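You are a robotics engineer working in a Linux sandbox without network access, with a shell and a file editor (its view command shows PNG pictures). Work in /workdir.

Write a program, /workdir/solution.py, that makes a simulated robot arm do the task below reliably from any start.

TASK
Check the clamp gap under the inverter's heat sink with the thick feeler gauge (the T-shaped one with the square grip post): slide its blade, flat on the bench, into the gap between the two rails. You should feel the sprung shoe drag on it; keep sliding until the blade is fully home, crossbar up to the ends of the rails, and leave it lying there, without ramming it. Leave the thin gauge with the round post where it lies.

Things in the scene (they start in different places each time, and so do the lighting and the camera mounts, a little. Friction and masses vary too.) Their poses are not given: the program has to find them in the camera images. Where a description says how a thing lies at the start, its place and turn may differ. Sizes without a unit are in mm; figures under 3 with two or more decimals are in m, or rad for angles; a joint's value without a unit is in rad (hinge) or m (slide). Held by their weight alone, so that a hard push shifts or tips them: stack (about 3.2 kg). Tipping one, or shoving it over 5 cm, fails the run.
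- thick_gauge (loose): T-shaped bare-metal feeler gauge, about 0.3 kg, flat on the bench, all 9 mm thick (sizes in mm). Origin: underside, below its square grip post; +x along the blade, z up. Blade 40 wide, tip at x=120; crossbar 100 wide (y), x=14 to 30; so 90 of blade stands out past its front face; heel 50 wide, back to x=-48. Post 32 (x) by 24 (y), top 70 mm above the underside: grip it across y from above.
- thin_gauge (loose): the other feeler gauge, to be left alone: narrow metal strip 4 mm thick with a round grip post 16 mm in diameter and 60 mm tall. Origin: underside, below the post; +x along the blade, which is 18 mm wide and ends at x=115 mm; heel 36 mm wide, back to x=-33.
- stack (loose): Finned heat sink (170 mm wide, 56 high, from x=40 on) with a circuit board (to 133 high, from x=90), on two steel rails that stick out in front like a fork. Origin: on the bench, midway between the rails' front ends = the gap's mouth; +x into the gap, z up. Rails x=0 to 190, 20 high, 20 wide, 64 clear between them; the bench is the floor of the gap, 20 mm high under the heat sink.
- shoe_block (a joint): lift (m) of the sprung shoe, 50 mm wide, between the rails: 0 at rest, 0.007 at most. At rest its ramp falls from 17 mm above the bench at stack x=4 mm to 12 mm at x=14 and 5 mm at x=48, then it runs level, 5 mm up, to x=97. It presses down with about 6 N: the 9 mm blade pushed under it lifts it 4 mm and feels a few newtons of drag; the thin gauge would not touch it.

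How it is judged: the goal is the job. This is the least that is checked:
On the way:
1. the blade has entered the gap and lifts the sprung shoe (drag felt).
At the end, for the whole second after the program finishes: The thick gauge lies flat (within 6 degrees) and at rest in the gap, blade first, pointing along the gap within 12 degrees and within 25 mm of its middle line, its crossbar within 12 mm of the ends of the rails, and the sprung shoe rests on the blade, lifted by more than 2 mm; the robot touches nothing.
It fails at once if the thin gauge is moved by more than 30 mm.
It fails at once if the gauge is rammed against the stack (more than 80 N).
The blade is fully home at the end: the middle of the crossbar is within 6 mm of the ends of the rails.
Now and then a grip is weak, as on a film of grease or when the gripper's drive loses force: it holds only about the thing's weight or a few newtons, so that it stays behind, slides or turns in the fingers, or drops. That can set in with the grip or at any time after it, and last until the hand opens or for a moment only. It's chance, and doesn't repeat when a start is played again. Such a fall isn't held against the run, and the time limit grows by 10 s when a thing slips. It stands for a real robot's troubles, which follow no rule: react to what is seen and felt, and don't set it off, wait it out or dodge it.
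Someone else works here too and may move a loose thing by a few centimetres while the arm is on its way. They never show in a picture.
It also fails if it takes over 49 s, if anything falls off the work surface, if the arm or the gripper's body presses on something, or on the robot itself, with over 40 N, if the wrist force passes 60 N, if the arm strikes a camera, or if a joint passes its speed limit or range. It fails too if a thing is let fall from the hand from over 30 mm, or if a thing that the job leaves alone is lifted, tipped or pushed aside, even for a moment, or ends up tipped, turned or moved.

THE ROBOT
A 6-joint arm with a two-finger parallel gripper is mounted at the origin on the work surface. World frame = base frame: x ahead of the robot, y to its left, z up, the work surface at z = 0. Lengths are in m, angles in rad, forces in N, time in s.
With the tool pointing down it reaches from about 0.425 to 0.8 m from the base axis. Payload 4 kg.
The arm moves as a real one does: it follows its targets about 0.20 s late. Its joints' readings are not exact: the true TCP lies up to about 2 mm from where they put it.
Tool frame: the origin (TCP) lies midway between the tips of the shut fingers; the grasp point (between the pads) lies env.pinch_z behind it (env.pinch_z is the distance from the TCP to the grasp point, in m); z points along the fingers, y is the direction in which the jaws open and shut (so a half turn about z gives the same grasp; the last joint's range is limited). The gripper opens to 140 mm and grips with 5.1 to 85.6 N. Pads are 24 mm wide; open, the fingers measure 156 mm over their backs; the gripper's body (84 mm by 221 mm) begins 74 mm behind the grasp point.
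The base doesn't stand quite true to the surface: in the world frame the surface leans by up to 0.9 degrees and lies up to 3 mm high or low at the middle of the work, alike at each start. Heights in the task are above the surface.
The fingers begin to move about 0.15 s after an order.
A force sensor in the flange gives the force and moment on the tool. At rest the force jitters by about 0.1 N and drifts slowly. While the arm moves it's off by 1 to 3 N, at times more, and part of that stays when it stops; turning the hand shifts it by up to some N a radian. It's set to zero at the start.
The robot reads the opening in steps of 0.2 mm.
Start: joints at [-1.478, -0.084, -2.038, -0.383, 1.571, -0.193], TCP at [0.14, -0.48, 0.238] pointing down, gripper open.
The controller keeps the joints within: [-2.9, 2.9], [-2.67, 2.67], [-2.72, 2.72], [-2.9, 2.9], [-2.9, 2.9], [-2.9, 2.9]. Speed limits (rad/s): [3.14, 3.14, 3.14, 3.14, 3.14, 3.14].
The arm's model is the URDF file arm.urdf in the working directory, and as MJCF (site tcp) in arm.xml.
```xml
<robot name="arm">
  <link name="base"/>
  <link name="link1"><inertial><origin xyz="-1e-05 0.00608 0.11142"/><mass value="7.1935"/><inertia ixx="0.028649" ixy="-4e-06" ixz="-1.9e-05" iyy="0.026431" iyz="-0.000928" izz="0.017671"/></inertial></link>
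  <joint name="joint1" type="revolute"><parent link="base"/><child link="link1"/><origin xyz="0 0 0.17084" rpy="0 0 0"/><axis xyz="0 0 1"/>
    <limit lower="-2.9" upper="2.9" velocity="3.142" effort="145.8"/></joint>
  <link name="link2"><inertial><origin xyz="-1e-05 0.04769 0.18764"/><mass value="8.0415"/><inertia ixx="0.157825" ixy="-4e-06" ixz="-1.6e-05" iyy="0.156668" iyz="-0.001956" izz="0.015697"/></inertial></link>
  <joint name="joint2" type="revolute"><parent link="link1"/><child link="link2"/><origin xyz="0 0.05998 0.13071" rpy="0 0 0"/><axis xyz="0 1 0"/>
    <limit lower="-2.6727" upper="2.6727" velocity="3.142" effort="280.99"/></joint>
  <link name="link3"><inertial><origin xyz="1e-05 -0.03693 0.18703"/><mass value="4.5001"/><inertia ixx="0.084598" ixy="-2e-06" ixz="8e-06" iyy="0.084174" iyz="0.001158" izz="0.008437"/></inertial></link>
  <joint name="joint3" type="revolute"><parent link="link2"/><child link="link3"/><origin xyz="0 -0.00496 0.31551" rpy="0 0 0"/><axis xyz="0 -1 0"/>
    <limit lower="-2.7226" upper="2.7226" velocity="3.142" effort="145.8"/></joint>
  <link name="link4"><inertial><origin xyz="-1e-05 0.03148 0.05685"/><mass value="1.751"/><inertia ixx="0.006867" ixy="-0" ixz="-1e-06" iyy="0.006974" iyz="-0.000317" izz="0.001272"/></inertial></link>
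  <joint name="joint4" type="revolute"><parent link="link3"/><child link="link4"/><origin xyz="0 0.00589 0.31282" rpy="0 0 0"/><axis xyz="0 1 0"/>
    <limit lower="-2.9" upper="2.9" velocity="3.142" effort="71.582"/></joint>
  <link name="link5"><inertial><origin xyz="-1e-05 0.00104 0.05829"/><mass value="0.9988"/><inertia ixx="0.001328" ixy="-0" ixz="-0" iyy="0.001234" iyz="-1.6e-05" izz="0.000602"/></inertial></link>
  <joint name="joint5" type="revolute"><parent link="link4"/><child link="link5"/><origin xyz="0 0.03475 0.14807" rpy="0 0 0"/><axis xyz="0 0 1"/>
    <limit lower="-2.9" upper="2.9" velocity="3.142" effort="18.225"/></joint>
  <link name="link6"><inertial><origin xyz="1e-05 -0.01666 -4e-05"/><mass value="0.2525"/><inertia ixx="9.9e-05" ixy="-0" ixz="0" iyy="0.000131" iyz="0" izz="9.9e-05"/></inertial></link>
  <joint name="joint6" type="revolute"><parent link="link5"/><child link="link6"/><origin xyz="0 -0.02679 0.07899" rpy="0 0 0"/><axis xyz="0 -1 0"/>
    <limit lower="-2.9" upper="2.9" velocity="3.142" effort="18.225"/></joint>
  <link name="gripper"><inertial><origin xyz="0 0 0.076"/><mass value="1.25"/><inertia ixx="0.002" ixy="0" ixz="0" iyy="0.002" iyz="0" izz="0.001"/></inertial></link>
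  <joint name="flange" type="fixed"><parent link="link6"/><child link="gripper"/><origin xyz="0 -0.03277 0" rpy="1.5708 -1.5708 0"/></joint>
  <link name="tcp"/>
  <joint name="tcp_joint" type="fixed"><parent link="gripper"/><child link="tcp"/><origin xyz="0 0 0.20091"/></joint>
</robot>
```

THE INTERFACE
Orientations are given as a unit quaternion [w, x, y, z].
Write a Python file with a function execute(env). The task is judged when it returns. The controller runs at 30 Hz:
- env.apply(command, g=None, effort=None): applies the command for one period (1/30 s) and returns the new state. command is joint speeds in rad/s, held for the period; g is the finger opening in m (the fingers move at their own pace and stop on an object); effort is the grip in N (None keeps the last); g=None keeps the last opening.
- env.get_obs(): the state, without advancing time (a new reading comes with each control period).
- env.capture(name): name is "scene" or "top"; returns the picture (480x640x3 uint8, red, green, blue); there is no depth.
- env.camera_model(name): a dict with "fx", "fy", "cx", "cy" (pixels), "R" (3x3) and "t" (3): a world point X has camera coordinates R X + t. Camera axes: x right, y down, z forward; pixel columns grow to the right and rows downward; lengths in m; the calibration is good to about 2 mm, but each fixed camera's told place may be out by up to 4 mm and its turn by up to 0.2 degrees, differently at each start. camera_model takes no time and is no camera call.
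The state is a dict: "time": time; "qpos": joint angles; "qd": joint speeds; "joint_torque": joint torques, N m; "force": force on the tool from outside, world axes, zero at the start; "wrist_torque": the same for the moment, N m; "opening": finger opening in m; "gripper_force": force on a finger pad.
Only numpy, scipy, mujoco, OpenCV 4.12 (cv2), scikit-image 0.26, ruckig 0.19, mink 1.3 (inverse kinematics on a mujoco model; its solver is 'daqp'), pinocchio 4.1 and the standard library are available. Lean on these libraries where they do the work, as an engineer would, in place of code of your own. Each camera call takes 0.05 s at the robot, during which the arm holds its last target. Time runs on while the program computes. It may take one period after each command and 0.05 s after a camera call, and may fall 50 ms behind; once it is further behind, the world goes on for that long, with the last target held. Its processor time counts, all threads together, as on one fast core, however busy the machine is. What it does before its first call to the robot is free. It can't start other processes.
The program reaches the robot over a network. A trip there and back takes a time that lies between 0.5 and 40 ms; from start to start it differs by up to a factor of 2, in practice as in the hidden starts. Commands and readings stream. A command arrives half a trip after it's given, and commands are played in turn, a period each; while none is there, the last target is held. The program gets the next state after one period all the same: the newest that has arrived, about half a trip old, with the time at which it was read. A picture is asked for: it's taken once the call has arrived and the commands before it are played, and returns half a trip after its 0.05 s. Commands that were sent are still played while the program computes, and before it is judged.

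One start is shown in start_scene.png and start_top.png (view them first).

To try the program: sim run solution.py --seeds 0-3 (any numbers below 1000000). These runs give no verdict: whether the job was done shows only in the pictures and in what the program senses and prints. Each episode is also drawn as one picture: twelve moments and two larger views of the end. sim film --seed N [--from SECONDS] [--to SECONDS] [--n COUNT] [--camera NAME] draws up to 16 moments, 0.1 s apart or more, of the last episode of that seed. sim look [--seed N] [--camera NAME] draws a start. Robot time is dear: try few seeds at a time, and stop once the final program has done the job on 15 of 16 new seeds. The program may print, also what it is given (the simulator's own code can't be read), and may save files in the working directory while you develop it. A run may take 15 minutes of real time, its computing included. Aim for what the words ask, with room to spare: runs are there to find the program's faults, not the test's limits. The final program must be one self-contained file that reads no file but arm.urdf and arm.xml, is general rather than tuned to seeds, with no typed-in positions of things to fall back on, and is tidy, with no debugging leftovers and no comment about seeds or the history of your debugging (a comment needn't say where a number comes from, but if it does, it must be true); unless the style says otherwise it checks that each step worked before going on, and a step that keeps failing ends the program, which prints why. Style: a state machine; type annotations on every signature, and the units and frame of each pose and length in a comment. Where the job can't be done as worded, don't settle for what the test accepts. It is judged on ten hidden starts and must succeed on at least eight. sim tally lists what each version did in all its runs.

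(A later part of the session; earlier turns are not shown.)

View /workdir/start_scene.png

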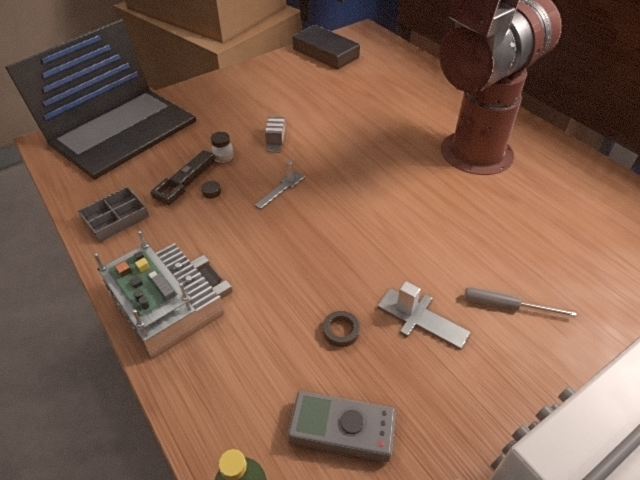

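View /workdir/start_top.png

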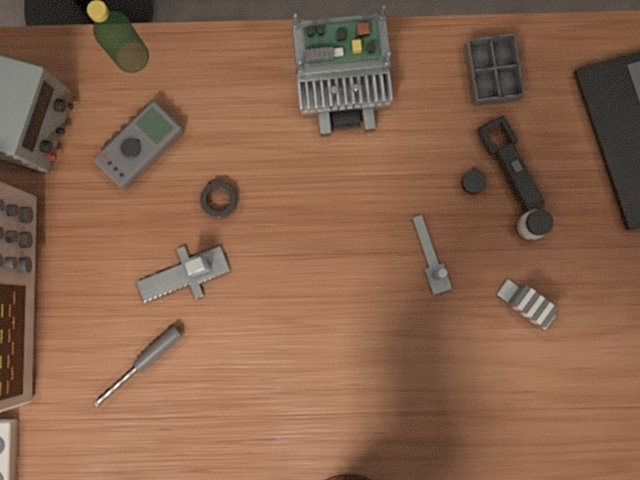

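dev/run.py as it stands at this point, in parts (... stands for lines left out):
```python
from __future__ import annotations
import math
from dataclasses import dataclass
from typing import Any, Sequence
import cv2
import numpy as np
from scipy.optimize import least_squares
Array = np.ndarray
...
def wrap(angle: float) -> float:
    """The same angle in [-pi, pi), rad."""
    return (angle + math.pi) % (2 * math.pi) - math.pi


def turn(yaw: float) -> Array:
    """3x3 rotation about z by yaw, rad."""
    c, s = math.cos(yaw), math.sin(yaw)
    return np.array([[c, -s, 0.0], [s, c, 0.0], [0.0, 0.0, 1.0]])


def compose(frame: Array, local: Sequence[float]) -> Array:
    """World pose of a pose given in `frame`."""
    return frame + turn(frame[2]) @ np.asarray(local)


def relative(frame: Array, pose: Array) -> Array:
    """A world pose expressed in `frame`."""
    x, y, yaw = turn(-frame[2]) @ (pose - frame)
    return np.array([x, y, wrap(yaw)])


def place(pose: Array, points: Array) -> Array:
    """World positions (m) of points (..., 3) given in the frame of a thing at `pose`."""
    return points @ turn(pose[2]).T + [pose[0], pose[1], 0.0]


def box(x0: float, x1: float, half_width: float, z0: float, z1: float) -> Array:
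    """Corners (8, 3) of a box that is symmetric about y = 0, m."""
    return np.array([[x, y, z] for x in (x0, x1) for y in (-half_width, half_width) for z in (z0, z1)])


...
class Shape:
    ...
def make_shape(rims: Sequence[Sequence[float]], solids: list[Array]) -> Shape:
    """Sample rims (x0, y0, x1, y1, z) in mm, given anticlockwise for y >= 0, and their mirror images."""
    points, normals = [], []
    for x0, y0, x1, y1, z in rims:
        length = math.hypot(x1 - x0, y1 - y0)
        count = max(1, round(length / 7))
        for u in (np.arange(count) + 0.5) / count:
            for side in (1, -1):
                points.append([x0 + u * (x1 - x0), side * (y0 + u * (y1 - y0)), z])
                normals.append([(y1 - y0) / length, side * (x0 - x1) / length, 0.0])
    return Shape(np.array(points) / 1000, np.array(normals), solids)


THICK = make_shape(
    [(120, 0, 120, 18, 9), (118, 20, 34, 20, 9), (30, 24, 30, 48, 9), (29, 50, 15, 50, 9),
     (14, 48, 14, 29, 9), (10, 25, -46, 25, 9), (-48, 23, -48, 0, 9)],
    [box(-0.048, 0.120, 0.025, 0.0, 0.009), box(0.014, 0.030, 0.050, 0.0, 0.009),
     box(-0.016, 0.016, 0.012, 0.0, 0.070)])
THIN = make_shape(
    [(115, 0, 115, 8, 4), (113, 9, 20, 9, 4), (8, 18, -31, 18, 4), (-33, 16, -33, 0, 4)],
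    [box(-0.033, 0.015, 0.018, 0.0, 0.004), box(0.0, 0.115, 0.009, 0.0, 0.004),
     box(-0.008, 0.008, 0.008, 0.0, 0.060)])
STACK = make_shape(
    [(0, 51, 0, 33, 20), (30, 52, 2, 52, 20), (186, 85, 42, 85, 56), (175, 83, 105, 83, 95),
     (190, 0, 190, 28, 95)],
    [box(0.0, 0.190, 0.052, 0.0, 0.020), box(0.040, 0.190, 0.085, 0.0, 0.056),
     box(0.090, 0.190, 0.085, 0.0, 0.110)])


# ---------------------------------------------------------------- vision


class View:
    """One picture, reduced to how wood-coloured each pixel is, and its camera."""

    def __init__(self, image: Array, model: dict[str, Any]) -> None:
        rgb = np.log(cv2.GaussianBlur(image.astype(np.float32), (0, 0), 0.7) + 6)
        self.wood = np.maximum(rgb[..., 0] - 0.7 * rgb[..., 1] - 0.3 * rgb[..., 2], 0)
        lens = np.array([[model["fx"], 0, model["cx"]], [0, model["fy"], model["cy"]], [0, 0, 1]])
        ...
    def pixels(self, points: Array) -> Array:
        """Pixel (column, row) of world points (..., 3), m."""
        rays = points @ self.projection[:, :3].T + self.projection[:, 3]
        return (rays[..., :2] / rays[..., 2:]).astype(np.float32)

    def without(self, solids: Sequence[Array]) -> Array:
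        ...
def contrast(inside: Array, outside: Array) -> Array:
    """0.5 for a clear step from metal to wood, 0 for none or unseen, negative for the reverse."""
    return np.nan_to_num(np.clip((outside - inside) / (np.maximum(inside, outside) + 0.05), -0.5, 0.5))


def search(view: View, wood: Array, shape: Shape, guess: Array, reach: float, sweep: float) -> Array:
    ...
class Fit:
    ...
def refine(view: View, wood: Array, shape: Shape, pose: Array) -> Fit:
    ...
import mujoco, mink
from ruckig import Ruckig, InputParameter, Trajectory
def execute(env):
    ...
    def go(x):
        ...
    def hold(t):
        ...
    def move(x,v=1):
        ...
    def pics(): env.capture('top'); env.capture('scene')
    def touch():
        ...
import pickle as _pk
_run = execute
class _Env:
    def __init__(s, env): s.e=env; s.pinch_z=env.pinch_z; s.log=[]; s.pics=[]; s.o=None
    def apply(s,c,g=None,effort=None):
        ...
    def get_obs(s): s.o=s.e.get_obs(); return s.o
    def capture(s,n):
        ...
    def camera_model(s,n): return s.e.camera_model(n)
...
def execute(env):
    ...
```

```bash
cd /workdir; cat > solution.py <<'E'
"""Slide the thick feeler gauge into the clamp gap under the heat sink, and leave it there.

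Both cameras find the things by the rims of their bare-metal top faces against the wooden bench.
The gauge is gripped by its post, set down in front of the gap and slid in under force control
until its crossbar is felt against the rails.

Units are m, rad, N and s unless a comment says otherwise. A "pose" is (x, y, yaw) on the bench
and a "hand" is (x, y, z, yaw) of the grasp point with the tool pointing down; both are in the
world frame unless a comment says otherwise.
"""
from __future__ import annotations

import math
from collections import Counter
from dataclasses import dataclass, replace
from enum import Enum, auto
from typing import Any, Callable, Sequence

import cv2
import mink
import mujoco
import numpy as np
from ruckig import InputParameter, Ruckig, Trajectory
from scipy.optimize import least_squares

Array = np.ndarray
cv2.setNumThreads(1)

# The robot.
PERIOD = 1 / 30          # s
START_JOINTS = (-1.478, -0.084, -2.038, -0.383, 1.571, -0.193)  # rad; the controller's first target
ARM_OFFSET = 0.0957      # m; the tool lies this far left of the vertical plane of joint 1
WRIST_RANGE = 2.82       # rad; the part of joint 6's range that is used
REACH = (0.375, 0.82)    # m from the base axis

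# The gauge and the gap.
TIP_X = 0.120            # m; blade tip, gauge frame
HEEL_X = -0.048          # m; end of the heel, gauge frame
POST_WIDTH = 0.024       # m; across the jaws
# "Depth" is the x of the blade tip in the stack frame, m.
START_DEPTH = -0.015     # where the gauge is set down
RAMP_DEPTH = 0.020       # up to here nothing should touch the blade
LEVEL_DEPTH = 0.055      # from here on the shoe rests on the blade's top
CREEP_DEPTH = 0.080      # from here on the crossbar is felt for
HOME_DEPTH = 0.090       # crossbar against the rails

# Handling.
GRASP_Z = 0.048          # m; grasp point above the gauge's underside
HOVER_Z = 0.135          # m; grasp point above the bench, fingers clear of both posts
LOW_CARRY = 0.028        # m; gauge's underside above the bench, clear of the rails
CLUTTER_HEIGHT = 0.060   # m; assumed for whatever else lies on the bench
OPENING = 0.070          # m
FIRM_GRIP = 60.0         # N
EASY_GRIP = 10.0         # N; carries the gauge but lets it swivel flat onto the bench
BENCH_LOAD = 4.5         # N; borne by the bench while sliding, the gauge's weight included
HOME_STEP = 2.5          # N; rise above the drag that means the crossbar has arrived
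MAX_SETBACKS = 4         # of one kind, before giving up


class GiveUp(Exception):
    """The job cannot be finished; the message says why."""


# ---------------------------------------------------------------- plane geometry


def wrap(angle: float) -> float:
    """The same angle in [-pi, pi), rad."""
    return (angle + math.pi) % (2 * math.pi) - math.pi


def turn(yaw: float) -> Array:
    """3x3 rotation about z by yaw, rad."""
    c, s = math.cos(yaw), math.sin(yaw)
    return np.array([[c, -s, 0.0], [s, c, 0.0], [0.0, 0.0, 1.0]])


def nod(pitch: float) -> Array:
    """3x3 rotation about y by pitch, rad; positive lowers +x."""
    return cv2.Rodrigues(np.array([0.0, pitch, 0.0]))[0]


def compose(frame: Array, local: Sequence[float]) -> Array:
    """World pose of a pose given in `frame`."""
    return frame + turn(frame[2]) @ np.asarray(local)


def relative(frame: Array, pose: Array) -> Array:
    """A world pose expressed in `frame`."""
    x, y, yaw = turn(-frame[2]) @ (pose - frame)
    return np.array([x, y, wrap(yaw)])


def near(a: Array, b: Array, distance: float, angle: float) -> bool:
    """Whether two poses agree within `distance` (m) and `angle` (rad)."""
    x, y, yaw = relative(a, b)
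    return math.hypot(x, y) < distance and abs(yaw) < angle


def place(pose: Array, points: Array) -> Array:
    """World positions (m) of points (..., 3) given in the frame of a thing at `pose`."""
    return points @ turn(pose[2]).T + [pose[0], pose[1], 0.0]


def unplace(pose: Array, points: Array) -> Array:
    """World points (..., 3) in the frame of a thing at `pose`, m."""
    return (points - [pose[0], pose[1], 0.0]) @ turn(pose[2])


def box(x0: float, x1: float, half_width: float, z0: float, z1: float) -> Array:
    """Corners (8, 3) of a box that is symmetric about y = 0, m."""
    return np.array([[x, y, z] for x in (x0, x1) for y in (-half_width, half_width) for z in (z0, z1)])


# ---------------------------------------------------------------- the things


@dataclass(frozen=True)
class Shape:
    """A thing's outline; m, in its own frame."""

    points: Array        # (n, 3) samples along the rims of its top faces
    normals: Array       # (n, 3) outward unit normals there, each along x or y
    solids: list[Array]  # corners of boxes that make up its bulk

    def at(self, pose: Array) -> list[Array]:
        """Its boxes in the world frame, m, when it lies at `pose`."""
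        return [place(pose, solid) for solid in self.solids]


def make_shape(rims: Sequence[Sequence[float]], solids: list[Array]) -> Shape:
    """Sample rims (x0, y0, x1, y1, z) in mm, given anticlockwise for y >= 0, and their mirror images."""
    points, normals = [], []
    for x0, y0, x1, y1, z in rims:
        length = math.hypot(x1 - x0, y1 - y0)
        count = max(1, round(length / 7))
        for u in (np.arange(count) + 0.5) / count:
            for side in (1, -1):
                points.append([x0 + u * (x1 - x0), side * (y0 + u * (y1 - y0)), z])
                normals.append([(y1 - y0) / length, side * (x0 - x1) / length, 0.0])
    return Shape(np.array(points) / 1000, np.array(normals), solids)


THICK = make_shape(
    [(120, 0, 120, 18, 9), (118, 20, 34, 20, 9), (30, 24, 30, 48, 9), (29, 50, 15, 50, 9),
     (14, 48, 14, 29, 9), (10, 25, -46, 25, 9), (-48, 23, -48, 0, 9)],
    [box(-0.048, 0.014, 0.025, 0.0, 0.009), box(0.014, 0.030, 0.050, 0.0, 0.009),
     box(0.030, 0.120, 0.020, 0.0, 0.009), box(-0.016, 0.016, 0.012, 0.0, 0.070)])
THIN = make_shape(
    [(115, 0, 115, 8, 4), (113, 9, 20, 9, 4), (8, 18, -31, 18, 4), (-33, 16, -33, 0, 4)],
    [box(-0.033, 0.015, 0.018, 0.0, 0.004), box(0.015, 0.115, 0.009, 0.0, 0.004),
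     box(-0.008, 0.008, 0.008, 0.0, 0.060)])
STACK = make_shape(  # rails, heat sink, and the plate that carries the circuit board
    [(0, 51, 0, 33, 20), (30, 52, 2, 52, 20), (186, 85, 42, 85, 56), (175, 83, 105, 83, 95),
     (190, 0, 190, 28, 95)],
    [box(0.0, 0.190, 0.052, 0.0, 0.020), box(0.040, 0.190, 0.085, 0.0, 0.056),
     box(0.090, 0.190, 0.085, 0.0, 0.133)])


def held_shape(lift: float, pitch: float) -> Shape:
    """The thick gauge with its tip `lift` (m) above the bench and its heel raised by `pitch` (rad)."""
    return replace(THICK, points=(THICK.points - [TIP_X, 0, 0]) @ nod(pitch).T + [TIP_X, 0, lift])


# ---------------------------------------------------------------- vision


class View:
    """One picture, reduced to how wood-coloured each pixel is, and its camera."""

    def __init__(self, image: Array, model: dict[str, Any]) -> None:
        rgb = np.log(cv2.GaussianBlur(image.astype(np.float32), (0, 0), 0.7) + 6)
        self.wood = np.maximum(rgb[..., 0] - 0.7 * rgb[..., 1] - 0.3 * rgb[..., 2], 0)
        lens = np.array([[model["fx"], 0, model["cx"]], [0, model["fy"], model["cy"]], [0, 0, 1]])
        self.projection = lens @ np.column_stack([model["R"], model["t"]])  # world m -> pixels

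    def pixels(self, points: Array) -> Array:
        """Pixel (column, row) of world points (..., 3), m."""
        rays = points @ self.projection[:, :3].T + self.projection[:, 3]
        return (rays[..., :2] / rays[..., 2:]).astype(np.float32)

    def sample(self, wood: Array, points: Array) -> Array:
        """The wood map's values at world points (n, m, 3), m; NaN outside the picture."""
        return cv2.remap(wood, self.pixels(points), None, cv2.INTER_LINEAR, borderValue=math.nan)

    def without(self, solids: Sequence[Array], margin: int = 0) -> Array:
        """The wood map with NaN within `margin` pixels of the convex solids (world corners, m)."""
        hidden = np.zeros(self.wood.shape, np.uint8)
        for corners in solids:
            cv2.fillConvexPoly(hidden, cv2.convexHull(self.pixels(corners).round().astype(np.int32)), 1)
        hidden = cv2.dilate(hidden, np.ones((2 * margin + 1,) * 2, np.uint8))
        return np.where(hidden, np.float32("nan"), self.wood)


@dataclass(frozen=True)
class Fit:
    """A thing as one camera sees it."""

    pose: Array     # world frame
    support: float  # share of its whole rim that was found where the pose puts it
    match: float    # the same as a share of the rim that is in view
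    spread: float   # m; standard error in the worst-fixed direction, for 1 mm of noise on the rim

    @property
    def good(self) -> bool:
        return self.support > 0.25 and self.match > 0.45 and self.spread < 0.001


def contrast(inside: Array, outside: Array) -> Array:
    """0.5 for a clear step from metal to wood, 0 for none or unseen, negative for the reverse."""
    return np.nan_to_num(np.clip((outside - inside) / (np.maximum(inside, outside) + 0.05), -0.5, 0.5))


def search(view: View, wood: Array, shape: Shape, guess: Array, reach: float, sweep: float) -> Array:
    """Best pose on a grid within `reach` (m) and `sweep` (rad) of the guessed pose."""
    cell, step = 0.004, math.radians(4)  # m, rad
    span = round(reach / cell)
    cells = np.round(shape.points[:, :2] / cell).astype(int)
    heights = np.round(shape.points[:, 2] / 0.003) * 0.003  # m
    half = span + np.abs(cells).max() + 1
    best, best_score = guess, -math.inf
    for yaw in guess[2] + step * np.arange(-int(sweep / step), int(sweep / step) + 1):
        frame = np.array([guess[0], guess[1], yaw])
        score = np.zeros((2 * span + 1, 2 * span + 1), np.float32)
        for z in np.unique(heights):
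            # The plane at height z, resampled with columns along the thing's x and rows along its y.
            corner = place(frame, np.array([-half * cell, -half * cell, z]))
            to_world = np.vstack([np.column_stack([turn(yaw)[:, :2] * cell, corner]), [0, 0, 1]])
            plane = cv2.warpPerspective(wood, view.projection @ to_world, (2 * half + 1,) * 2,
                                        flags=cv2.INTER_LINEAR | cv2.WARP_INVERSE_MAP, borderValue=math.nan)
            steps = contrast(plane[1:-1, :-2], plane[1:-1, 2:]), contrast(plane[:-2, 1:-1], plane[2:, 1:-1])
            for (col, row), normal in zip(cells[heights == z] + half - span - 1, shape.normals[heights == z]):
                patch = steps[0 if normal[0] else 1][row:row + 2 * span + 1, col:col + 2 * span + 1]
                score += patch if normal.sum() > 0 else -patch
        row, col = np.unravel_index(score.argmax(), score.shape)
        if score[row, col] > best_score:
            best, best_score = compose(frame, ((col - span) * cell, (row - span) * cell, 0)), score[row, col]
    return best


def refine(view: View, wood: Array, shape: Shape, pose: Array) -> Fit:
    """Fit the shape's rim, starting from `pose`, to the nearest metal-to-wood steps in the picture."""
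    for reach in (14, 10, 8):  # half-millimetres to either side of the rim
        points, normals = place(pose, shape.points), shape.normals @ turn(pose[2]).T
        offsets = 0.0005 * np.arange(-reach - 4, reach + 5)  # m, outwards
        profile = view.sample(wood, points[:, None] + offsets[:, None] * normals[:, None])
        seen = np.isfinite(profile).all(axis=1)
        profile = np.nan_to_num(profile)
        found = seen & (contrast(profile[:, :4].mean(axis=1), profile[:, -4:].mean(axis=1)) > 0.2)
        if found.sum() < 6:
            return Fit(pose, 0.0, 0.0, math.inf)
        slope = profile[:, 8:] - profile[:, :-8]
        weight = np.maximum(slope - 0.6 * slope.max(axis=1, keepdims=True), 0) + 1e-9
        gap = 1000 * weight @ offsets[4:-4] / weight.sum(axis=1)  # mm from the rim out to the step
        arms = points - [pose[0], pose[1], 0]
        # Columns: world x and y in mm, and yaw in mm at a radius of 0.1 m.
        jacobian = np.column_stack([normals[:, :2], np.cross(arms, normals)[:, 2] / 0.1])
        shift = least_squares(lambda d: jacobian[found] @ d - gap[found], np.zeros(3),
                              jac=lambda _: jacobian[found], loss="cauchy", max_nfev=12).x
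        pose = pose + shift * [0.001, 0.001, 0.01]
    good = found & (np.abs(gap - jacobian @ shift) < 2)
    stiffness = np.linalg.eigvalsh(jacobian[good].T @ jacobian[good])[0]
    return Fit(pose, good.mean(), good.sum() / seen.sum(), 0.001 / math.sqrt(max(stiffness, 1e-9)))


class Eyes:
    """Both cameras, with their disagreement taken out."""

    def __init__(self, env: Any) -> None:
        self.env = env
        self.views: dict[str, View] = {}
        self.robot: list[Array] = []  # the arm's solids when the pictures were taken; world, m
        self.bias = {"top": np.zeros(3), "scene": np.zeros(3)}  # pose seen minus true pose; world

    def snap(self, robot: list[Array]) -> None:
        """Take both pictures; `robot` holds the arm's solids (world corners, m)."""
        images = {name: self.env.capture(name) for name in self.bias}
        self.views = {name: View(image, self.env.camera_model(name)) for name, image in images.items()}
        self.robot = robot

    def fits(self, shape: Shape, guess: Array, reach: float, sweep: float,
             screens: Sequence[Array]) -> dict[str, Fit]:
        """Each camera's good fit within `reach` (m) and `sweep` (rad) of the guessed pose."""
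        fits = {}
        for name, view in self.views.items():
            wood = view.without([*self.robot, *screens])
            fit = refine(view, wood, shape, search(view, wood, shape, guess, reach, sweep))
            if fit.good:
                fits[name] = replace(fit, pose=fit.pose - self.bias[name])
        return fits

    def find(self, shape: Shape, guess: Array, reach: float = 0.07, sweep: float = 0.6,
             screens: Sequence[Array] = ()) -> Array | None:
        """The thing's pose, or None; `screens` are other solids (world corners, m) that may hide it."""
        fits = list(self.fits(shape, guess, reach, sweep, screens).values())
        if not fits:
            return None
        best = max(fits, key=lambda fit: fit.support).pose
        agreeing = [fit for fit in fits if near(best, fit.pose, 0.020, 0.1)]
        return compose(best, np.average([relative(best, fit.pose) for fit in agreeing], axis=0,
                                        weights=[fit.spread ** -2 for fit in agreeing]))

    def find_anywhere(self, shape: Shape, screens: Sequence[Array] = ()) -> Array | None:
        """The thing's pose anywhere in the part of the bench that the top camera sees, or None."""
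        view = self.views["top"]
        middle = np.linalg.solve(view.projection[:, [0, 1, 3]], [*(np.array(view.wood.shape[::-1]) / 2), 1])
        guess = np.array([*(middle[:2] / middle[2]), 0.0])
        rough = search(view, view.without([*self.robot, *screens]), shape, guess, 0.48, math.pi)
        return self.find(shape, rough, 0.02, 0.1, screens)

    def reconcile(self, stack: Array) -> None:
        """Share out the cameras' disagreement about the stack (at about this pose) between them."""
        fits = self.fits(STACK, stack, 0.02, 0.1, ())
        if len(fits) == 2 and near(fits["top"].pose, fits["scene"].pose, 0.020, 0.1):
            half = (fits["top"].pose - fits["scene"].pose) * [0.5, 0.5, 0.0]
            self.bias["top"] += half
            self.bias["scene"] -= half


# ---------------------------------------------------------------- the arm


def wrist_angle(pose: Array) -> float:
    """Joint 6's angle (rad, wrapped) with the tool at this pose."""
    return wrap(math.atan2(pose[1], pose[0]) - math.asin(ARM_OFFSET / math.hypot(*pose[:2])) - pose[2])


def hand_at(pose: Array, z: float) -> Array:
    """The hand at this pose and height z (m), its yaw unwrapped to suit joint 6."""
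    radius = math.hypot(*pose[:2])
    if not REACH[0] < radius < REACH[1]:
        raise GiveUp(f"a place {radius:.2f} m from the base is out of reach")
    yaw = math.atan2(pose[1], pose[0]) - math.asin(ARM_OFFSET / radius) - wrist_angle(pose)
    return np.array([pose[0], pose[1], z, yaw])


def pose_of(hand: Array) -> Array:
    """The pose on the bench below a hand."""
    return hand[[0, 1, 3]]


def plan(start: Array, goal: Array, pace: float) -> list[Array]:
    """One hand per period along a jerk-limited arc about the base; `pace` scales the speeds."""
    def polar(hand: Array) -> list[float]:  # radius m, azimuth rad, z m, yaw less azimuth rad
        azimuth = math.atan2(hand[1], hand[0])
        return [math.hypot(*hand[:2]), azimuth, hand[2], hand[3] - azimuth]

    request, trajectory = InputParameter(4), Trajectory(4)
    request.current_position, request.target_position = polar(start), polar(goal)
    request.max_velocity = [pace * limit for limit in (0.35, 1.1, 0.25, 2.2)]
    request.max_acceleration = [pace * limit for limit in (1.0, 2.5, 1.0, 5.0)]
    request.max_jerk = [6.0, 15.0, 6.0, 30.0]
    Ruckig(4).calculate(request, trajectory)
    path = []
    for tick in range(1, math.ceil(trajectory.duration / PERIOD) + 2):
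        radius, azimuth, z, twist = trajectory.at_time(min(tick * PERIOD, trajectory.duration))[0]
        path.append(np.array([radius * math.cos(azimuth), radius * math.sin(azimuth), z, azimuth + twist]))
    return path


class Arm:
    """Streams hand targets to the robot."""

    def __init__(self, env: Any) -> None:
        model = mujoco.MjModel.from_xml_path("arm.xml")
        self.env = env
        self.target = mink.Configuration(model, np.array(START_JOINTS))
        self.actual = mink.Configuration(model)
        self.task = mink.FrameTask("tcp", "site", position_cost=1.0, orientation_cost=1.0)
        self.limits = [mink.ConfigurationLimit(model, min_distance_from_limits=0.02),
                       mink.VelocityLimit(model, {model.joint(i).name: 2.7 for i in range(model.njnt)})]
        self.opening, self.effort = OPENING, FIRM_GRIP  # ordered; m, N
        self.pitch = 0.0          # rad; the tool is tipped by this about the pivot
        self.pivot = np.zeros(3)  # m from the grasp point; z up, x along the hand's yaw
        self.hand = self.hand_in(self.target)  # the last target
        self.state = env.get_obs()

    def tipping(self, yaw: float) -> Array:
        """How far the pitch moves the grasp point (world, m) of a hand with this yaw (rad)."""
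        return turn(yaw) @ (self.pivot - nod(self.pitch) @ self.pivot)

    def hand_in(self, configuration: mink.Configuration) -> Array:
        """The hand that these joint angles give, with the pitch taken out."""
        tcp = configuration.get_transform_frame_to_world("tcp", "site").as_matrix()
        yaw = math.atan2(tcp[1, 0], tcp[0, 0])
        return np.append(tcp[:3, 3] - self.env.pinch_z * tcp[:3, 2] - self.tipping(yaw), yaw)

    def measured(self) -> Array:
        """The hand, from the joint readings."""
        self.actual.update(self.state["qpos"])
        return self.hand_in(self.actual)

    def solids(self) -> list[Array]:
        """Convex solids (world corners, m) that enclose the gripper and the links."""
        self.actual.update(self.state["qpos"])
        tcp = self.actual.get_transform_frame_to_world("tcp", "site").as_matrix()
        jaw = self.state["opening"] / 2  # m
        finger = box(-0.014, 0.014, 0.007, -0.09, 0.002)  # tool frame, like the body
        parts = [box(-0.044, 0.044, 0.113, -0.18, -0.083),
                 finger + [0, jaw + 0.005, 0], finger - [0, jaw + 0.005, 0]]
        solids = [part @ tcp[:3, :3].T + tcp[:3, 3] for part in parts]
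        joints = self.actual.data.xpos[2:]  # world, m; from the shoulder out to the flange
        for a, b, radius in zip(joints, joints[1:], (0.11, 0.08, 0.06, 0.05, 0.045)):
            cube = box(-radius, radius, radius, -radius, radius)
            solids.append(np.vstack([a + cube, b + cube]))
        return solids

    def step(self, hand: Array) -> None:
        """Aim at this hand for one period."""
        rotation = turn(hand[3]) @ nod(self.pitch) @ np.diag([1.0, -1.0, -1.0])
        tcp = hand[:3] + self.tipping(hand[3]) + self.env.pinch_z * rotation[:, 2]  # world, m
        self.task.set_target(mink.SE3.from_rotation_and_translation(mink.SO3.from_matrix(rotation), tcp))
        speeds = mink.solve_ik(self.target, [self.task], PERIOD, "daqp", damping=1e-6, limits=self.limits)
        self.target.integrate_inplace(speeds, PERIOD)
        self.hand = hand
        self.state = self.env.apply(speeds, g=self.opening, effort=self.effort)

    def wait(self, seconds: float) -> Array:
        """Hold still; returns the mean force (world, N) over the last three periods."""
        forces = []
        for _ in range(round(seconds / PERIOD)):
            self.step(self.hand)
            forces.append(self.state["force"])
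        return np.mean(forces[-3:], axis=0)

    def move(self, goal: Array, pace: float = 1.0, settle: float = 0.4,
             stop: Callable[[], bool] = lambda: False) -> bool:
        """Move the hand to the goal and wait `settle` (s) for it; False if `stop` cut that short."""
        path = plan(self.hand, goal, pace) + [goal] * round(settle / PERIOD)
        for hand in path:
            before = self.hand
            self.step(hand)
            if stop():
                for share in (0.75, 0.5, 0.25):  # brake
                    self.step(self.hand + share * (hand - before))
                return False
        return True

    def move_to_height(self, z: float, pace: float = 1.0, settle: float = 0.4) -> None:
        """Move the hand straight up or down to height z, m."""
        self.move(np.array([*self.hand[:2], z, self.hand[3]]), pace, settle)

    def descend(self, z: float, speed: float, limit: float) -> bool:
        """Go down towards height z (m) at `speed` (m/s); True if the upward force passed `limit` (N)."""
        for tick in range(math.ceil(max(self.hand[2] - z, 0) / (speed * PERIOD)) + 7):
            drop = min(speed * PERIOD * min(1, (tick + 1) / 3), max(self.hand[2] - z, 0))  # m
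            self.step(self.hand - [0, 0, drop, 0])
            if self.state["force"][2] > limit:
                self.step(np.array([*self.hand[:2], self.measured()[2], self.hand[3]]))
                return True
        return False

    def tip_to(self, pitch: float) -> None:
        """Tip the tool about the pivot until its pitch is this, rad."""
        for self.pitch in np.linspace(self.pitch, pitch, math.ceil(abs(pitch - self.pitch) / 0.005) + 1)[1:]:
            self.step(self.hand)


# ---------------------------------------------------------------- the job


class State(Enum):
    SURVEY = auto()    # with the arm out of the way, find everything and see what is left to do
    APPROACH = auto()  # hover over the post and look again
    GRASP = auto()     # take the post between the jaws
    LIFT = auto()      # lift the gauge and see that it came along
    CARRY = auto()     # bring it in front of the gap
    SET_DOWN = auto()  # lower it until it is felt on the bench
    LINE_UP = auto()   # see how it lies against the gap, and correct that
    SLIDE = auto()     # slide it in until the crossbar is felt against the rails
    PUT_BACK = auto()  # lay it down where it is, to take a new grip
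    RELEASE = auto()   # let go and clear the view
    DONE = auto()


class Job:
    """The state machine: each state is a method that returns the next state."""

    def __init__(self, env: Any) -> None:
        self.arm, self.eyes = Arm(env), Eyes(env)
        self.setbacks: Counter[str] = Counter()
        self.surveyed = False
        self.stack, self.gauge = np.zeros(3), np.zeros(3)  # poses; unknown until the first survey
        self.thin: Array | None = None  # pose
        self.bench: tuple[View, Array] | None = None  # top view and its wood map, known things left out
        self.grip = np.zeros(3)  # the hand's pose in the gauge frame; its yaw is 0 or pi
        self.rest_z = GRASP_Z    # m; the hand's height with the held gauge on the bench
        self.idle = np.zeros(3)  # N, world; the force reading with the held gauge clear of the bench
        self.drag: float | None = None  # N; the shoe's drag, once it has been felt
        self.stops_felt = 0      # times the crossbar has been felt against the rails

    def run(self) -> None:
        handlers = {
            State.SURVEY: self.survey, State.APPROACH: self.approach, State.GRASP: self.grasp,
            State.LIFT: self.lift, State.CARRY: self.carry, State.SET_DOWN: self.set_down,
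            State.LINE_UP: self.line_up, State.SLIDE: self.slide, State.PUT_BACK: self.put_back,
            State.RELEASE: self.release}
        state = State.SURVEY
        try:
            while state is not State.DONE:
                state = handlers[state]()
        except GiveUp as reason:
            print(f"Giving up in {state.name}: {reason}.")
            if self.arm.opening == 0:
                self.put_back()
            self.let_go()

    def setback(self, what: str, then: State) -> State:
        """Note a step that did not work, and go on with `then` unless it keeps happening."""
        self.setbacks[what] += 1
        if self.setbacks[what] > MAX_SETBACKS:
            raise GiveUp(f"{what}, {self.setbacks[what]} times")
        print(f"{self.arm.state['time']:.1f} s: {what}")
        return then

    # ---- what is where

    def look(self, lift: float = 0.0) -> Array | None:
        """Update the stack and the thin gauge; returns the thick gauge's pose, taken as `lift` (m) up."""
        self.eyes.snap(self.arm.solids())
        screens = [solid + [0, 0, lift] for solid in THICK.at(self.gauge)]
        stack = self.eyes.find(STACK, self.stack, screens=screens)
        self.stack = self.stack if stack is None else stack
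        if self.thin is not None:
            thin = self.eyes.find(THIN, self.thin, screens=screens)
            self.thin = self.thin if thin is None else thin
        return self.eyes.find(held_shape(lift, abs(self.arm.pitch)), self.gauge, screens=STACK.at(self.stack))

    def tip(self, gauge: Array) -> Array:
        """The blade tip's pose in the stack frame, for a gauge at this pose."""
        return relative(self.stack, compose(gauge, (TIP_X, 0, 0)))

    def in_gap(self) -> bool:
        depth, side, yaw = self.tip(self.gauge)
        return depth > -0.003 and abs(side) < 0.025 and abs(yaw) < 0.6

    def lined_up(self, depth: float) -> Array:
        """The gauge's pose on the gap's middle line at this depth, m."""
        return compose(self.stack, (depth - TIP_X, 0, 0))

    def held(self, hand: Array) -> Array:
        """The gauge's pose if it sits in this hand as it was last seen to."""
        return compose(pose_of(hand), relative(self.grip, np.zeros(3)))

    def holding(self) -> bool:
        return abs(self.arm.state["opening"] - POST_WIDTH) < 0.003

    def gripping(self) -> bool:
        return self.holding() and self.arm.state["gripper_force"] > FIRM_GRIP / 2

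    def carried_well(self) -> bool:
        """Look around; False if the lifted gauge is felt or seen not to be where it should."""
        hand = self.arm.measured()
        self.gauge = self.held(hand)
        seen = self.look(hand[2] - self.rest_z)
        return self.gripping() and (seen is None or near(self.gauge, seen, 0.010, 0.08))

    def carry_height(self, goal: Array) -> float:
        """How high (m) the gauge's underside must be to clear everything on the way to this hand."""
        outline = np.vstack([THICK.points + 0.012 * THICK.normals, THICK.points * [1, 0, 1]])  # gauge frame, m
        swept = np.array([place(self.held(hand), outline) for hand in plan(self.arm.hand, goal, 0.7)])
        tallest = 0.0  # m
        for shape, pose in ((STACK, self.stack), (THIN, self.thin)):
            if pose is not None:
                local = unplace(pose, swept)[..., :2]
                for solid in shape.solids:
                    low, high = solid.min(axis=0), solid.max(axis=0)
                    if ((local > low[:2] - 0.008) & (local < high[:2] + 0.008)).all(axis=-1).any():
                        tallest = max(tallest, high[2])
        view, wood = self.bench
        if (view.sample(wood, swept) < 0.4 * np.nanmedian(wood)).sum() > 10:
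            tallest = max(tallest, CLUTTER_HEIGHT)
        return max(LOW_CARRY, tallest + 0.008)

    def heel_pitch(self, depth: float) -> float:
        """The pitch (rad) that keeps the gauge off the thin one at this depth (m); 0 if that is clear."""
        if self.thin is None:
            return 0.0
        x, y, _ = unplace(self.lined_up(depth), place(self.thin, THIN.points)).T  # gauge frame, m
        below = (x > HEEL_X - 0.008) & (x < TIP_X) & (np.abs(y) < np.where(x < 0.045, 0.060, 0.030))
        below &= (np.abs(y) < 0.035) | (x > 0.006)
        return min(math.atan2(0.008, TIP_X - x[below].max()), 0.12) if below.any() else 0.0

    # ---- shared moves

    def pitch_for(self, depth: float) -> float:
        """The tool's pitch (rad) for this depth (m), signed for the way round the post is held."""
        return self.heel_pitch(depth) * math.cos(self.grip[2])

    def lower(self, ease: bool) -> bool:
        """Lower the gauge until the bench is felt; `ease` lets it swivel flat. False if it is not felt."""
        arm = self.arm
        self.idle = arm.wait(0.1)
        arm.descend(self.rest_z + 0.008, 0.05, self.idle[2] + 6)
        arm.effort = EASY_GRIP if ease else FIRM_GRIP
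        touched = arm.descend(self.rest_z - 0.012, 0.010, self.idle[2] + BENCH_LOAD)
        arm.effort = FIRM_GRIP
        for _ in range(12):
            arm.step(arm.hand + [0, 0, self.bench_following() if touched else 0, 0])
        self.rest_z = arm.hand[2]
        return touched

    def bench_following(self) -> float:
        """The change in height (m) for this period that keeps the gauge lightly on the bench."""
        excess = self.arm.state["force"][2] - self.idle[2] - BENCH_LOAD  # N
        return float(np.clip(0.0003 * excess, -0.002, 0.004)) * PERIOD

    def let_go(self) -> None:
        arm = self.arm
        arm.opening = OPENING
        arm.wait(0.5)
        arm.move_to_height(max(HOVER_Z, arm.hand[2]), settle=0.0)
        arm.tip_to(0.0)

    # ---- the states

    def survey(self) -> State:
        gauge = self.look() if self.surveyed else None
        if not self.surveyed:
            self.eyes.snap(self.arm.solids())
            stack = self.eyes.find_anywhere(STACK)
            if stack is None:
                self.arm.wait(0.3)
                return self.setback("the stack is not to be seen", State.SURVEY)
            self.eyes.reconcile(stack)
            self.stack = stack
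        if gauge is None:
            gauge = self.eyes.find_anywhere(THICK, STACK.at(self.stack))
        if gauge is None:
            self.arm.move(self.aside(math.pi))
            return self.setback("the thick gauge is not to be seen", State.SURVEY)
        self.gauge = gauge
        known = STACK.at(self.stack) + THICK.at(gauge)
        if self.thin is None:
            self.thin = self.eyes.find_anywhere(THIN, known)
        known += [] if self.thin is None else THIN.at(self.thin)
        view = self.eyes.views["top"]
        self.bench = view, view.without(self.eyes.robot + known, margin=6)
        self.surveyed = True

        if not self.in_gap():
            return State.APPROACH
        depth, side, yaw = self.tip(gauge)
        short = HOME_DEPTH - depth  # m between the crossbar and the rails
        if short > (0.002, 0.004, 0.007)[min(self.stops_felt, 2)] or abs(yaw) > 0.08:
            return self.setback("the blade is seen not to be home", State.APPROACH)
        drag = "was not felt" if self.drag is None else f"was {self.drag:.1f} N"
        print(f"The gauge is home: seen {1000 * short:.1f} mm short of the rails, {1000 * side:.1f} mm off the"
              f" middle line and turned {math.degrees(yaw):.1f} degrees. The shoe's drag {drag}.")
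        return State.DONE

    def aside(self, angle: float) -> Array:
        """A hand `angle` (rad) clockwise about the base from the gauge, at most as far as it started."""
        azimuth = max(math.atan2(self.arm.hand[1], self.arm.hand[0]) - angle, -1.3)
        return hand_at(compose(np.array([0, 0, azimuth]), (0.46, 0, 0)), 0.20)

    def approach(self) -> State:
        self.grip = np.array([0, 0, 0 if abs(wrist_angle(self.gauge)) < WRIST_RANGE else math.pi])
        self.arm.move(hand_at(compose(self.gauge, self.grip), HOVER_Z))
        expected, seen = self.gauge, self.look()
        self.gauge = expected if seen is None else seen
        if not near(expected, self.gauge, 0.008, 0.06):
            return self.setback("the gauge has been moved", State.APPROACH)
        return State.GRASP

    def grasp(self) -> State:
        arm = self.arm
        shift = relative(pose_of(arm.hand), compose(self.gauge, self.grip))  # hand frame
        x, y, yaw = compose(pose_of(arm.hand), shift)
        limit = arm.state["force"][2] + 7  # N
        if not arm.move(np.array([x, y, GRASP_Z, yaw]), 0.3, 0.3, lambda: arm.state["force"][2] > limit):
            return self.setback("the fingers came down on something", State.RELEASE)
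        self.idle = arm.wait(0.1) - [0, 0, 3.0]  # the gauge weighs about 3 N
        arm.opening, arm.effort = 0.0, FIRM_GRIP
        arm.wait(0.6)
        self.rest_z = GRASP_Z
        if not self.holding():
            return self.setback("the post is not between the jaws", State.RELEASE)
        return State.LINE_UP if self.in_gap() else State.LIFT

    def lift(self) -> State:
        self.arm.move_to_height(self.rest_z + LOW_CARRY, 0.6)
        if not self.carried_well():
            return self.setback("the gauge slipped as it was lifted", State.PUT_BACK)
        return State.CARRY

    def carry(self) -> State:
        arm, stack = self.arm, self.stack
        pose = compose(self.lined_up(START_DEPTH), self.grip)
        turn_only = abs(wrist_angle(pose)) > WRIST_RANGE
        if turn_only:  # Joint 6 cannot get there: turn the gauge until it can be gripped the other way round.
            pose = pose_of(arm.hand)
            pose[2] += wrist_angle(pose) - math.copysign(0.55, wrist_angle(pose))
        z = max(arm.hand[2], self.rest_z + self.carry_height(hand_at(pose, arm.hand[2])))
        if z > arm.hand[2] + 0.002:
            arm.move_to_height(z, 0.6, 0.1)
        arrived = arm.move(hand_at(pose, z), 0.7, stop=lambda: not self.holding())
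        self.gauge = self.held(arm.measured())
        if not arrived:
            return self.setback("the gauge fell from the hand", State.RELEASE)
        if turn_only:
            return self.setback("the wrist's range calls for a new grip", State.PUT_BACK)
        carried_well = self.carried_well()
        if not near(stack, self.stack, 0.006, 0.04):
            return self.setback("the stack has been moved", State.CARRY)
        return State.SET_DOWN if carried_well else self.setback("the gauge slipped on the way", State.PUT_BACK)

    def set_down(self) -> State:
        self.arm.pivot = turn(-self.grip[2]) @ [TIP_X - self.grip[0], 0, -GRASP_Z]
        self.arm.tip_to(self.pitch_for(START_DEPTH))
        if not self.lower(ease=self.arm.pitch == 0):
            return self.setback("the bench was not felt", State.RELEASE)
        return State.LINE_UP

    def line_up(self) -> State:
        arm = self.arm
        self.gauge = self.held(arm.measured())
        seen = self.look()
        if not self.gripping() or (seen is not None and not near(self.gauge, seen, 0.012, 0.08)):
            return self.setback("the gauge has shifted in the hand", State.RELEASE)
        if seen is not None:  # The jaws fix the gauge's yaw better than a picture does.
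            self.gauge = np.append(seen[:2], self.gauge[2])
            self.grip = relative(self.gauge, pose_of(arm.measured()))
        depth, side, yaw = self.tip(self.gauge)
        if not self.in_gap() and (abs(side) > 0.015 or abs(yaw) > 0.15):
            return self.setback("the gauge is not in front of the gap", State.LIFT)
        goal = hand_at(compose(self.lined_up(min(depth, LEVEL_DEPTH)), self.grip), arm.hand[2])
        for hand in plan(arm.hand, goal, 0.1):
            arm.step(np.array([*hand[:2], arm.hand[2] + self.bench_following(), hand[3]]))
        return State.SLIDE

    def slide(self) -> State:
        arm = self.arm
        inward = turn(self.stack[2])[:, 0]  # world
        depths: list[float] = []  # m
        pushes: list[float] = []  # N against the sliding
        speed = 0.0  # m/s
        while True:
            aim = self.tip(self.held(arm.hand))[0]  # m; the depth of the target, which runs ahead
            wanted = 0.035 if aim < RAMP_DEPTH else 0.025 if aim < CREEP_DEPTH else 0.006
            speed += float(np.clip(wanted - speed, -0.005, 0.005))
            arm.pitch += float(np.clip(self.pitch_for(aim) - arm.pitch, -0.003, 0.003))
            arm.step(arm.hand + [*(speed * PERIOD * inward[:2]), self.bench_following(), 0])
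            self.gauge = self.held(arm.measured())
            depths.append(self.tip(self.gauge)[0])
            pushes.append((self.idle - arm.state["force"]) @ inward)
            if not self.gripping():
                return self.setback("the grip failed while sliding", State.RELEASE)
            push = np.mean(pushes[-2:])
            if push > (7 if depths[-1] < RAMP_DEPTH else 20):
                arm.move(arm.hand - [*(0.02 * inward[:2]), 0, 0], 0.2)
                return self.setback("the blade is blocked", State.LINE_UP)
            if depths[-1] > CREEP_DEPTH - 0.004 and len(pushes) > 20:
                self.note_drag(np.array(depths), np.array(pushes))
                steady = np.median(pushes[-20:-6])
                # A stop is a rise that lasts; a passing jolt is not.
                if push > steady + HOME_STEP and (self.idle - arm.wait(0.25)) @ inward > steady + HOME_STEP:
                    self.stops_felt += 1
                    arm.tip_to(0.0)
                    return State.RELEASE
            if depths[-1] > HOME_DEPTH + 0.007:
                return self.setback("the rails were not felt", State.RELEASE)

    def note_drag(self, depths: Array, pushes: Array) -> None:
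        """Record the shoe's drag from the push (N) at each depth (m) of a slide."""
        free = pushes[(depths > START_DEPTH + 0.01) & (depths < RAMP_DEPTH)]
        dragged = pushes[(depths > LEVEL_DEPTH) & (depths < CREEP_DEPTH)]
        drag = np.median(dragged) - (np.median(free) if len(free) > 5 else 1.5)  # 1.5 N for the bench's share
        if drag > 0.7:
            self.drag = float(drag)

    def put_back(self) -> State:
        if self.holding():
            self.lower(ease=True)
        return State.RELEASE

    def release(self) -> State:
        self.let_go()
        self.arm.move(self.aside(0.65), settle=0.3)
        return State.SURVEY


def execute(env: Any) -> None:
    Job(env).run()
E
cat > dev/hooks.py <<'E'

def _hook():
    u=np.array([1000,1000,57.3]); f=lambda p:'None' if p is None else np.array2string(np.asarray(p)*u,precision=1,suppress_small=True)
    for nm in 'survey approach grasp lift carry set_down line_up slide put_back release'.split():
        def w(self,_f=getattr(Job,nm),nm=nm):
            r=_f(self); print('  [%5.1f] %s->%s g%s s%s grip%s z%.1f p%.3f'%(self.arm.state['time'],nm,r.name,f(self.gauge),f(self.stack),f(self.grip),self.arm.hand[2]*1e3,self.arm.pitch)); return r
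        setattr(Job,nm,w)
    _s=Arm.step
    def step(self,h): TAG['x']=h; TAG['pitch']=self.pitch; _s(self,h)
    Arm.step=step
    _ft=Eyes.fits
    def fits(self,shape,guess,*a):
        r=_ft(self,shape,guess,*a)
        if VERB and shape is not THIN: print('      ',{id(STACK):'stack'}.get(id(shape),'thick'),{k:f(relative(guess,v.pose))+' %.2f %.2f %.2f'%(v.support,v.match,v.spread*1e3) for k,v in r.items()})
        return r
    Eyes.fits=fits
_hook()
E
cat > dev/go.sh <<'E'
cd /workdir; (cat solution.py dev/log.py; echo "VERB=${2:-0}"; cat dev/hooks.py) > dev/run.py; sim run dev/run.py --seeds $1
E
bash dev/go.sh 0-1 1
```

```text
seed 0: ran (33.91 s, 1.74 s of it while the program computed)
  peaks (forces smoothed over 0.04 s; joint_speed as a share of its limit): {'wrist_N': 11.92, 'joint_speed': 0.48}
  printed:
           stack {'top': '[ 1.5 -3.8  2.7] 0.75 0.75 0.39', 'scene': '[-5.9 -7.   1.7] 0.63 0.63 0.45'}
           stack {'top': '[3.2 1.5 0.3] 0.75 0.75 0.39', 'scene': '[-4.2 -1.8 -0.7] 0.64 0.64 0.41'}
           thick {'top': '[-1.3  1.6  0.8] 0.71 0.71 0.41', 'scene': '[-5.7 -1.1  1.1] 0.78 0.78 0.35'}
      [  0.0] survey->APPROACH g[ 464.9 -236.3   41. ] s[636.3 -58.5 -13.7] grip[0. 0. 0.] z250.0 p0.000
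           stack {'top': '[-0.5 -0.2  0.3] 0.75 0.75 0.39', 'scene': '[-0.7 -0.1 -0.1] 0.61 0.61 0.45'}
           thick {'scene': '[-1.6 -1.1  0.1] 0.84 0.84 0.36'}
      [  2.8] approach->GRASP g[ 464.4 -238.2   41.1] s[635.7 -58.5 -13.6] grip[0. 0. 0.] z135.0 p0.000
      [  5.5] grasp->LIFT g[ 464.4 -238.2   41.1] s[635.7 -58.5 -13.6] grip[0. 0. 0.] z48.0 p0.000
           stack {'top': '[ 0.1 -0.2  0.3] 0.76 0.76 0.39', 'scene': '[-0.1 -2.9  0.1] 0.58 0.58 0.53'}
           thick {'scene': '[ 1.3  0.2 -0.3] 0.74 0.86 0.37'}
      [  6.5] lift->CARRY g[ 464.1 -238.5   41. ] s[635.4 -59.6 -13.4] grip[0. 0. 0.] z76.0 p0.000
           stack {'top': '[0.2 0.7 0.3] 0.67 0.68 0.41', 'scene': '[-0.1  1.6 -1.2] 0.60 0.60 0.49'}
           thick {'scene': '[ 1.9 -1.3 -0. ] 0.49 0.65 0.44'}
      [  8.6] carry->SET_DOWN g[504.2 -29.2 -13.4] s[635.8 -58.6 -13.7] grip[0. 0. 0.] z76.0 p0.000
      [ 11.2] set_down->LINE_UP g[504.2 -29.2 -13.4] s[635.8 -58.6 -13.7] grip[0. 0. 0.] z47.2 p0.000
           stack {'top': '[-0.   0.6  0.1] 0.68 0.68 0.40', 'scene': '[-0.2  0.4 -0.9] 0.60 0.60 0.49'}
           thick {'scene': '[ 1.8 -1.8 -0.2] 0.51 0.83 0.75'}
      [ 11.9] line_up->SLIDE g[505.6 -31.1 -13.4] s[635.8 -58.1 -14. ] grip[-1.8  1.8  0. ] z47.0 p0.000
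    18.6 s: the rails were not felt
      [ 18.6] slide->RELEASE g[613.5 -52.8 -14. ] s[635.8 -58.1 -14. ] grip[-1.8  1.8  0. ] z50.0 p0.000
      [ 21.4] release->SURVEY g[613.5 -52.8 -14. ] s[635.8 -58.1 -14. ] grip[-1.8  1.8  0. ] z200.0 p0.000
           stack {'top': '[51.7 -0.2 -0. ] 0.70 0.70 0.40', 'scene': '[51.4 -2.6 -0.6] 0.50 0.52 0.51'}
           thick {'top': '[ 1.3  1.8 -0.2] 0.68 1.00 0.46', 'scene': '[0.6 0.6 0.1] 0.59 0.80 0.46'}
    21.4 s: the blade is seen not to be home
      [ 21.4] survey->APPROACH g[614.7 -51.9 -14.1] s[685.6 -71.7 -14.2] grip[-1.8  1.8  0. ] z200.0 p0.000
           stack {'top': '[ 0.5  3.  -0.7] 0.54 0.73 0.75'}
           thick {'scene': '[-0.4 -0.5  0.2] 0.59 0.80 0.46'}
      [ 23.3] approach->GRASP g[614.2 -52.3 -14. ] s[686.8 -68.9 -14.9] grip[0. 0. 0.] z135.0 p0.000
      [ 26.0] grasp->LINE_UP g[614.2 -52.3 -14. ] s[686.8 -68.9 -14.9] grip[0. 0. 0.] z48.0 p0.000
           stack {'top': '[ 0.  -2.8  1. ] 0.56 0.67 0.70', 'scene': '[-0.7 -5.3  0.6] 0.51 0.54 0.51'}
           thick {'scene': '[-0.4 -1.  -0.4] 0.29 0.80 0.77'}
      [ 26.5] line_up->SLIDE g[613.7 -53.1 -13.9] s[685.2 -73.1 -14.1] grip[0.4 1.  0. ] z48.1 p0.000
      [ 29.5] slide->RELEASE g[654.6 -65.6 -14.2] s[685.2 -73.1 -14.1] grip[0.4 1.  0. ] z47.3 p0.000
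      [ 32.3] release->SURVEY g[654.6 -65.6 -14.2] s[685.2 -73.1 -14.1] grip[0.4 1.  0. ] z200.0 p0.000
           stack {'top': '[1.3 2.1 0.3] 0.68 0.68 0.40', 'scene': '[0.9 1.4 0.8] 0.44 0.47 0.47'}
           thick {'top': '[1.6 0.8 0.1] 0.44 1.00 0.79', 'scene': '[ 1.3 -0.1  0.8] 0.41 0.88 0.73'}
    The gauge is home: seen 1.2 mm short of the rails, -1.8 mm off the middle line and turned -0.1 degrees. The shoe's drag was 2.0 N.
      [ 32.3] survey->DONE g[656.  -65.7 -13.7] s[686.7 -71.6 -13.6] grip[0.4 1.  0. ] z200.0 p0.000
    log 84de8d53
seed 1: ran (44.77 s, 2.09 s of it while the program computed)
  peaks (forces smoothed over 0.04 s; joint_speed as a share of its limit): {'wrist_N': 11.71, 'joint_speed': 0.49}
  printed:
           stack {'top': '[ 2.7 -2.7  0.9] 0.75 0.75 0.39', 'scene': '[ 7.4 -4.3  0.7] 0.64 0.64 0.41'}
           stack {'top': '[-2.2  0.8  0.1] 0.75 0.75 0.39', 'scene': '[ 2.5 -0.9 -0.2] 0.63 0.63 0.41'}
           thick {'top': '[ 1.7  1.5 -0.9] 1.00 1.00 0.31', 'scene': '[ 1.8  0.9 -1.1] 0.82 0.82 0.32'}
      [  0.0] survey->APPROACH g[ 558.7 -175.5  -85. ] s[658.2  14.7  12.8] grip[0. 0. 0.] z250.0 p0.000
           stack {'top': '[ 0.1 -0.1  0.1] 0.74 0.74 0.39', 'scene': '[ 0.7 -0.  -0.2] 0.62 0.62 0.39'}
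           thick {'scene': '[-0.1 -0.5  0.1] 0.75 0.78 0.34'}
      [  3.0] approach->GRASP g[ 558.3 -175.4  -84.9] s[658.6  14.7  12.8] grip[0. 0. 0.] z135.0 p0.000
      [  5.7] grasp->LIFT g[ 558.3 -175.4  -84.9] s[658.6  14.7  12.8] grip[0. 0. 0.] z48.0 p0.000
           stack {'top': '[-0.3 -0.   0.1] 0.75 0.75 0.39', 'scene': '[ 0.1  0.1 -0.2] 0.61 0.61 0.41'}
           thick {'scene': '[-0.9 -0.2  0.3] 0.47 0.89 0.56'}
      [  6.7] lift->CARRY g[ 558.  -175.7  -84.9] s[658.5  14.7  12.7] grip[0. 0. 0.] z76.0 p0.000
           stack {'top': '[-0.1  0.1  0.1] 0.71 0.74 0.40', 'scene': '[-0.6  0.1 -0.2] 0.60 0.60 0.41'}
           thick {'scene': '[ 6.1  6.6 -0.6] 0.71 0.86 0.39'}
      [  8.9] carry->SET_DOWN g[527.1 -15.8  12.6] s[658.2  14.8  12.7] grip[0. 0. 0.] z76.0 p0.000
      [ 11.4] set_down->LINE_UP g[527.1 -15.8  12.6] s[658.2  14.8  12.7] grip[0. 0. 0.] z48.0 p0.000
           stack {'top': '[0.1 0.1 0.1] 0.74 0.74 0.39', 'scene': '[-0.3 -0.7  0.1] 0.61 0.61 0.45'}
           thick {'scene': '[ 5.   6.2 -0.8] 0.69 0.94 0.39'}
      [ 12.1] line_up->SLIDE g[530.7  -8.3  12.7] s[658.1  14.5  12.8] grip[-5.  -6.2  0. ] z48.0 p0.000
    18.6 s: the rails were not felt
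      [ 18.6] slide->RELEASE g[635.9   9.2  12.7] s[658.1  14.5  12.8] grip[-5.  -6.2  0. ] z49.5 p0.000
      [ 21.5] release->SURVEY g[635.9   9.2  12.7] s[658.1  14.5  12.8] grip[-5.  -6.2  0. ] z200.0 p0.000
           stack {'top': '[50.   1.3 -0.8] 0.79 0.79 0.38', 'scene': '[59.1  0.6 -0.9] 0.55 0.55 0.42'}
           thick {'top': '[1.  0.9 0. ] 0.72 1.00 0.42', 'scene': '[ 0.6  0.2 -0. ] 0.56 0.79 0.49'}
    21.5 s: the blade is seen not to be home
      [ 21.5] survey->APPROACH g[636.6   9.9  12.7] s[710.6  27.5  11.9] grip[-5.  -6.2  0. ] z200.0 p0.000
           stack {'top': '[-3.9  2.3 -0.7] 0.54 0.80 0.91', 'scene': '[-2.7 -0.2 -0. ] 0.63 0.64 0.45'}
           thick {'scene': '[-0.2 -0.4 -0. ] 0.53 0.78 0.53'}
      [ 23.4] approach->GRASP g[636.5   9.5  12.7] s[707.7  27.1  11.7] grip[0. 0. 0.] z135.0 p0.000
      [ 26.1] grasp->LINE_UP g[636.5   9.5  12.7] s[707.7  27.1  11.7] grip[0. 0. 0.] z48.0 p0.000
           stack {'top': '[-1.   1.7 -0.5] 0.57 0.73 0.68', 'scene': '[-0.1 -1.   0.3] 0.63 0.63 0.41'}
           thick {'scene': '[ 0.6  6.2 -1.6] 0.35 0.83 0.70'}
      [ 26.6] line_up->SLIDE g[635.7  14.4  12.6] s[707.5  26.8  11.8] grip[-0.6 -6.2  0. ] z48.2 p0.000
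      [ 29.7] slide->RELEASE g[677.3  19.7  11.8] s[707.5  26.8  11.8] grip[-0.6 -6.2  0. ] z47.1 p0.000
      [ 32.6] release->SURVEY g[677.3  19.7  11.8] s[707.5  26.8  11.8] grip[-0.6 -6.2  0. ] z200.0 p0.000
           stack {'top': '[-0.   0.7 -0.1] 0.75 0.81 0.39', 'scene': '[ 8.8  0.1 -0.2] 0.57 0.60 0.43'}
           thick {'top': '[ 0.   0.7 -1.4] 0.47 1.00 0.72', 'scene': '[-0.1  0.1 -1. ] 0.38 0.84 0.76'}
    32.6 s: the blade is seen not to be home
      [ 32.6] survey->APPROACH g[677.2  20.1  10.6] s[711.3  28.   11.6] grip[-0.6 -6.2  0. ] z200.0 p0.000
           stack {'scene': '[ 5.  -0.2 -0.1] 0.61 0.64 0.41'}
           thick {'scene': '[-0.1 -0.4  0. ] 0.40 0.84 0.73'}
      [ 34.5] approach->GRASP g[677.2  19.7  10.6] s[716.3  28.8  11.5] grip[0. 0. 0.] z135.0 p0.000
      [ 37.2] grasp->LINE_UP g[677.2  19.7  10.6] s[716.3  28.8  11.5] grip[0. 0. 0.] z48.0 p0.000
           stack {'scene': '[-0.4 -0.2  0.2] 0.64 0.68 0.40'}
           thick {}
      [ 38.5] line_up->SLIDE g[677.2  17.3  10.4] s[715.9  28.6  11.7] grip[0. 0. 0.] z47.9 p0.000
      [ 40.3] slide->RELEASE g[678.   20.   11.6] s[715.9  28.6  11.7] grip[0. 0. 0.] z49.4 p0.000
      [ 43.2] release->SURVEY g[678.   20.   11.6] s[715.9  28.6  11.7] grip[0. 0. 0.] z200.0 p0.000
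           stack {'top': '[-7.7  1.3 -0.4] 0.75 0.81 0.39', 'scene': '[ 1.   1.1 -0.8] 0.56 0.59 0.43'}
           thick {'top': '[ 1.7  7.3 -0.5] 0.47 1.00 0.72', 'scene': '[ 1.4  6.4 -0.2] 0.37 0.81 0.77'}
    The gauge is home: seen 3.6 mm short of the rails, 5.0 mm off the middle line and turned 0.2 degrees. The shoe's drag was 3.2 N.
      [ 43.2] survey->DONE g[678.1  27.1  11.3] s[712.   29.   11.1] grip[0. 0. 0.] z200.0 p0.000
    log b6b15809
seed 0 drawn, picture: /workdir/pics/film_15_0.png
seed 1 drawn, picture: /workdir/pics/film_15_1.png
2 run
```

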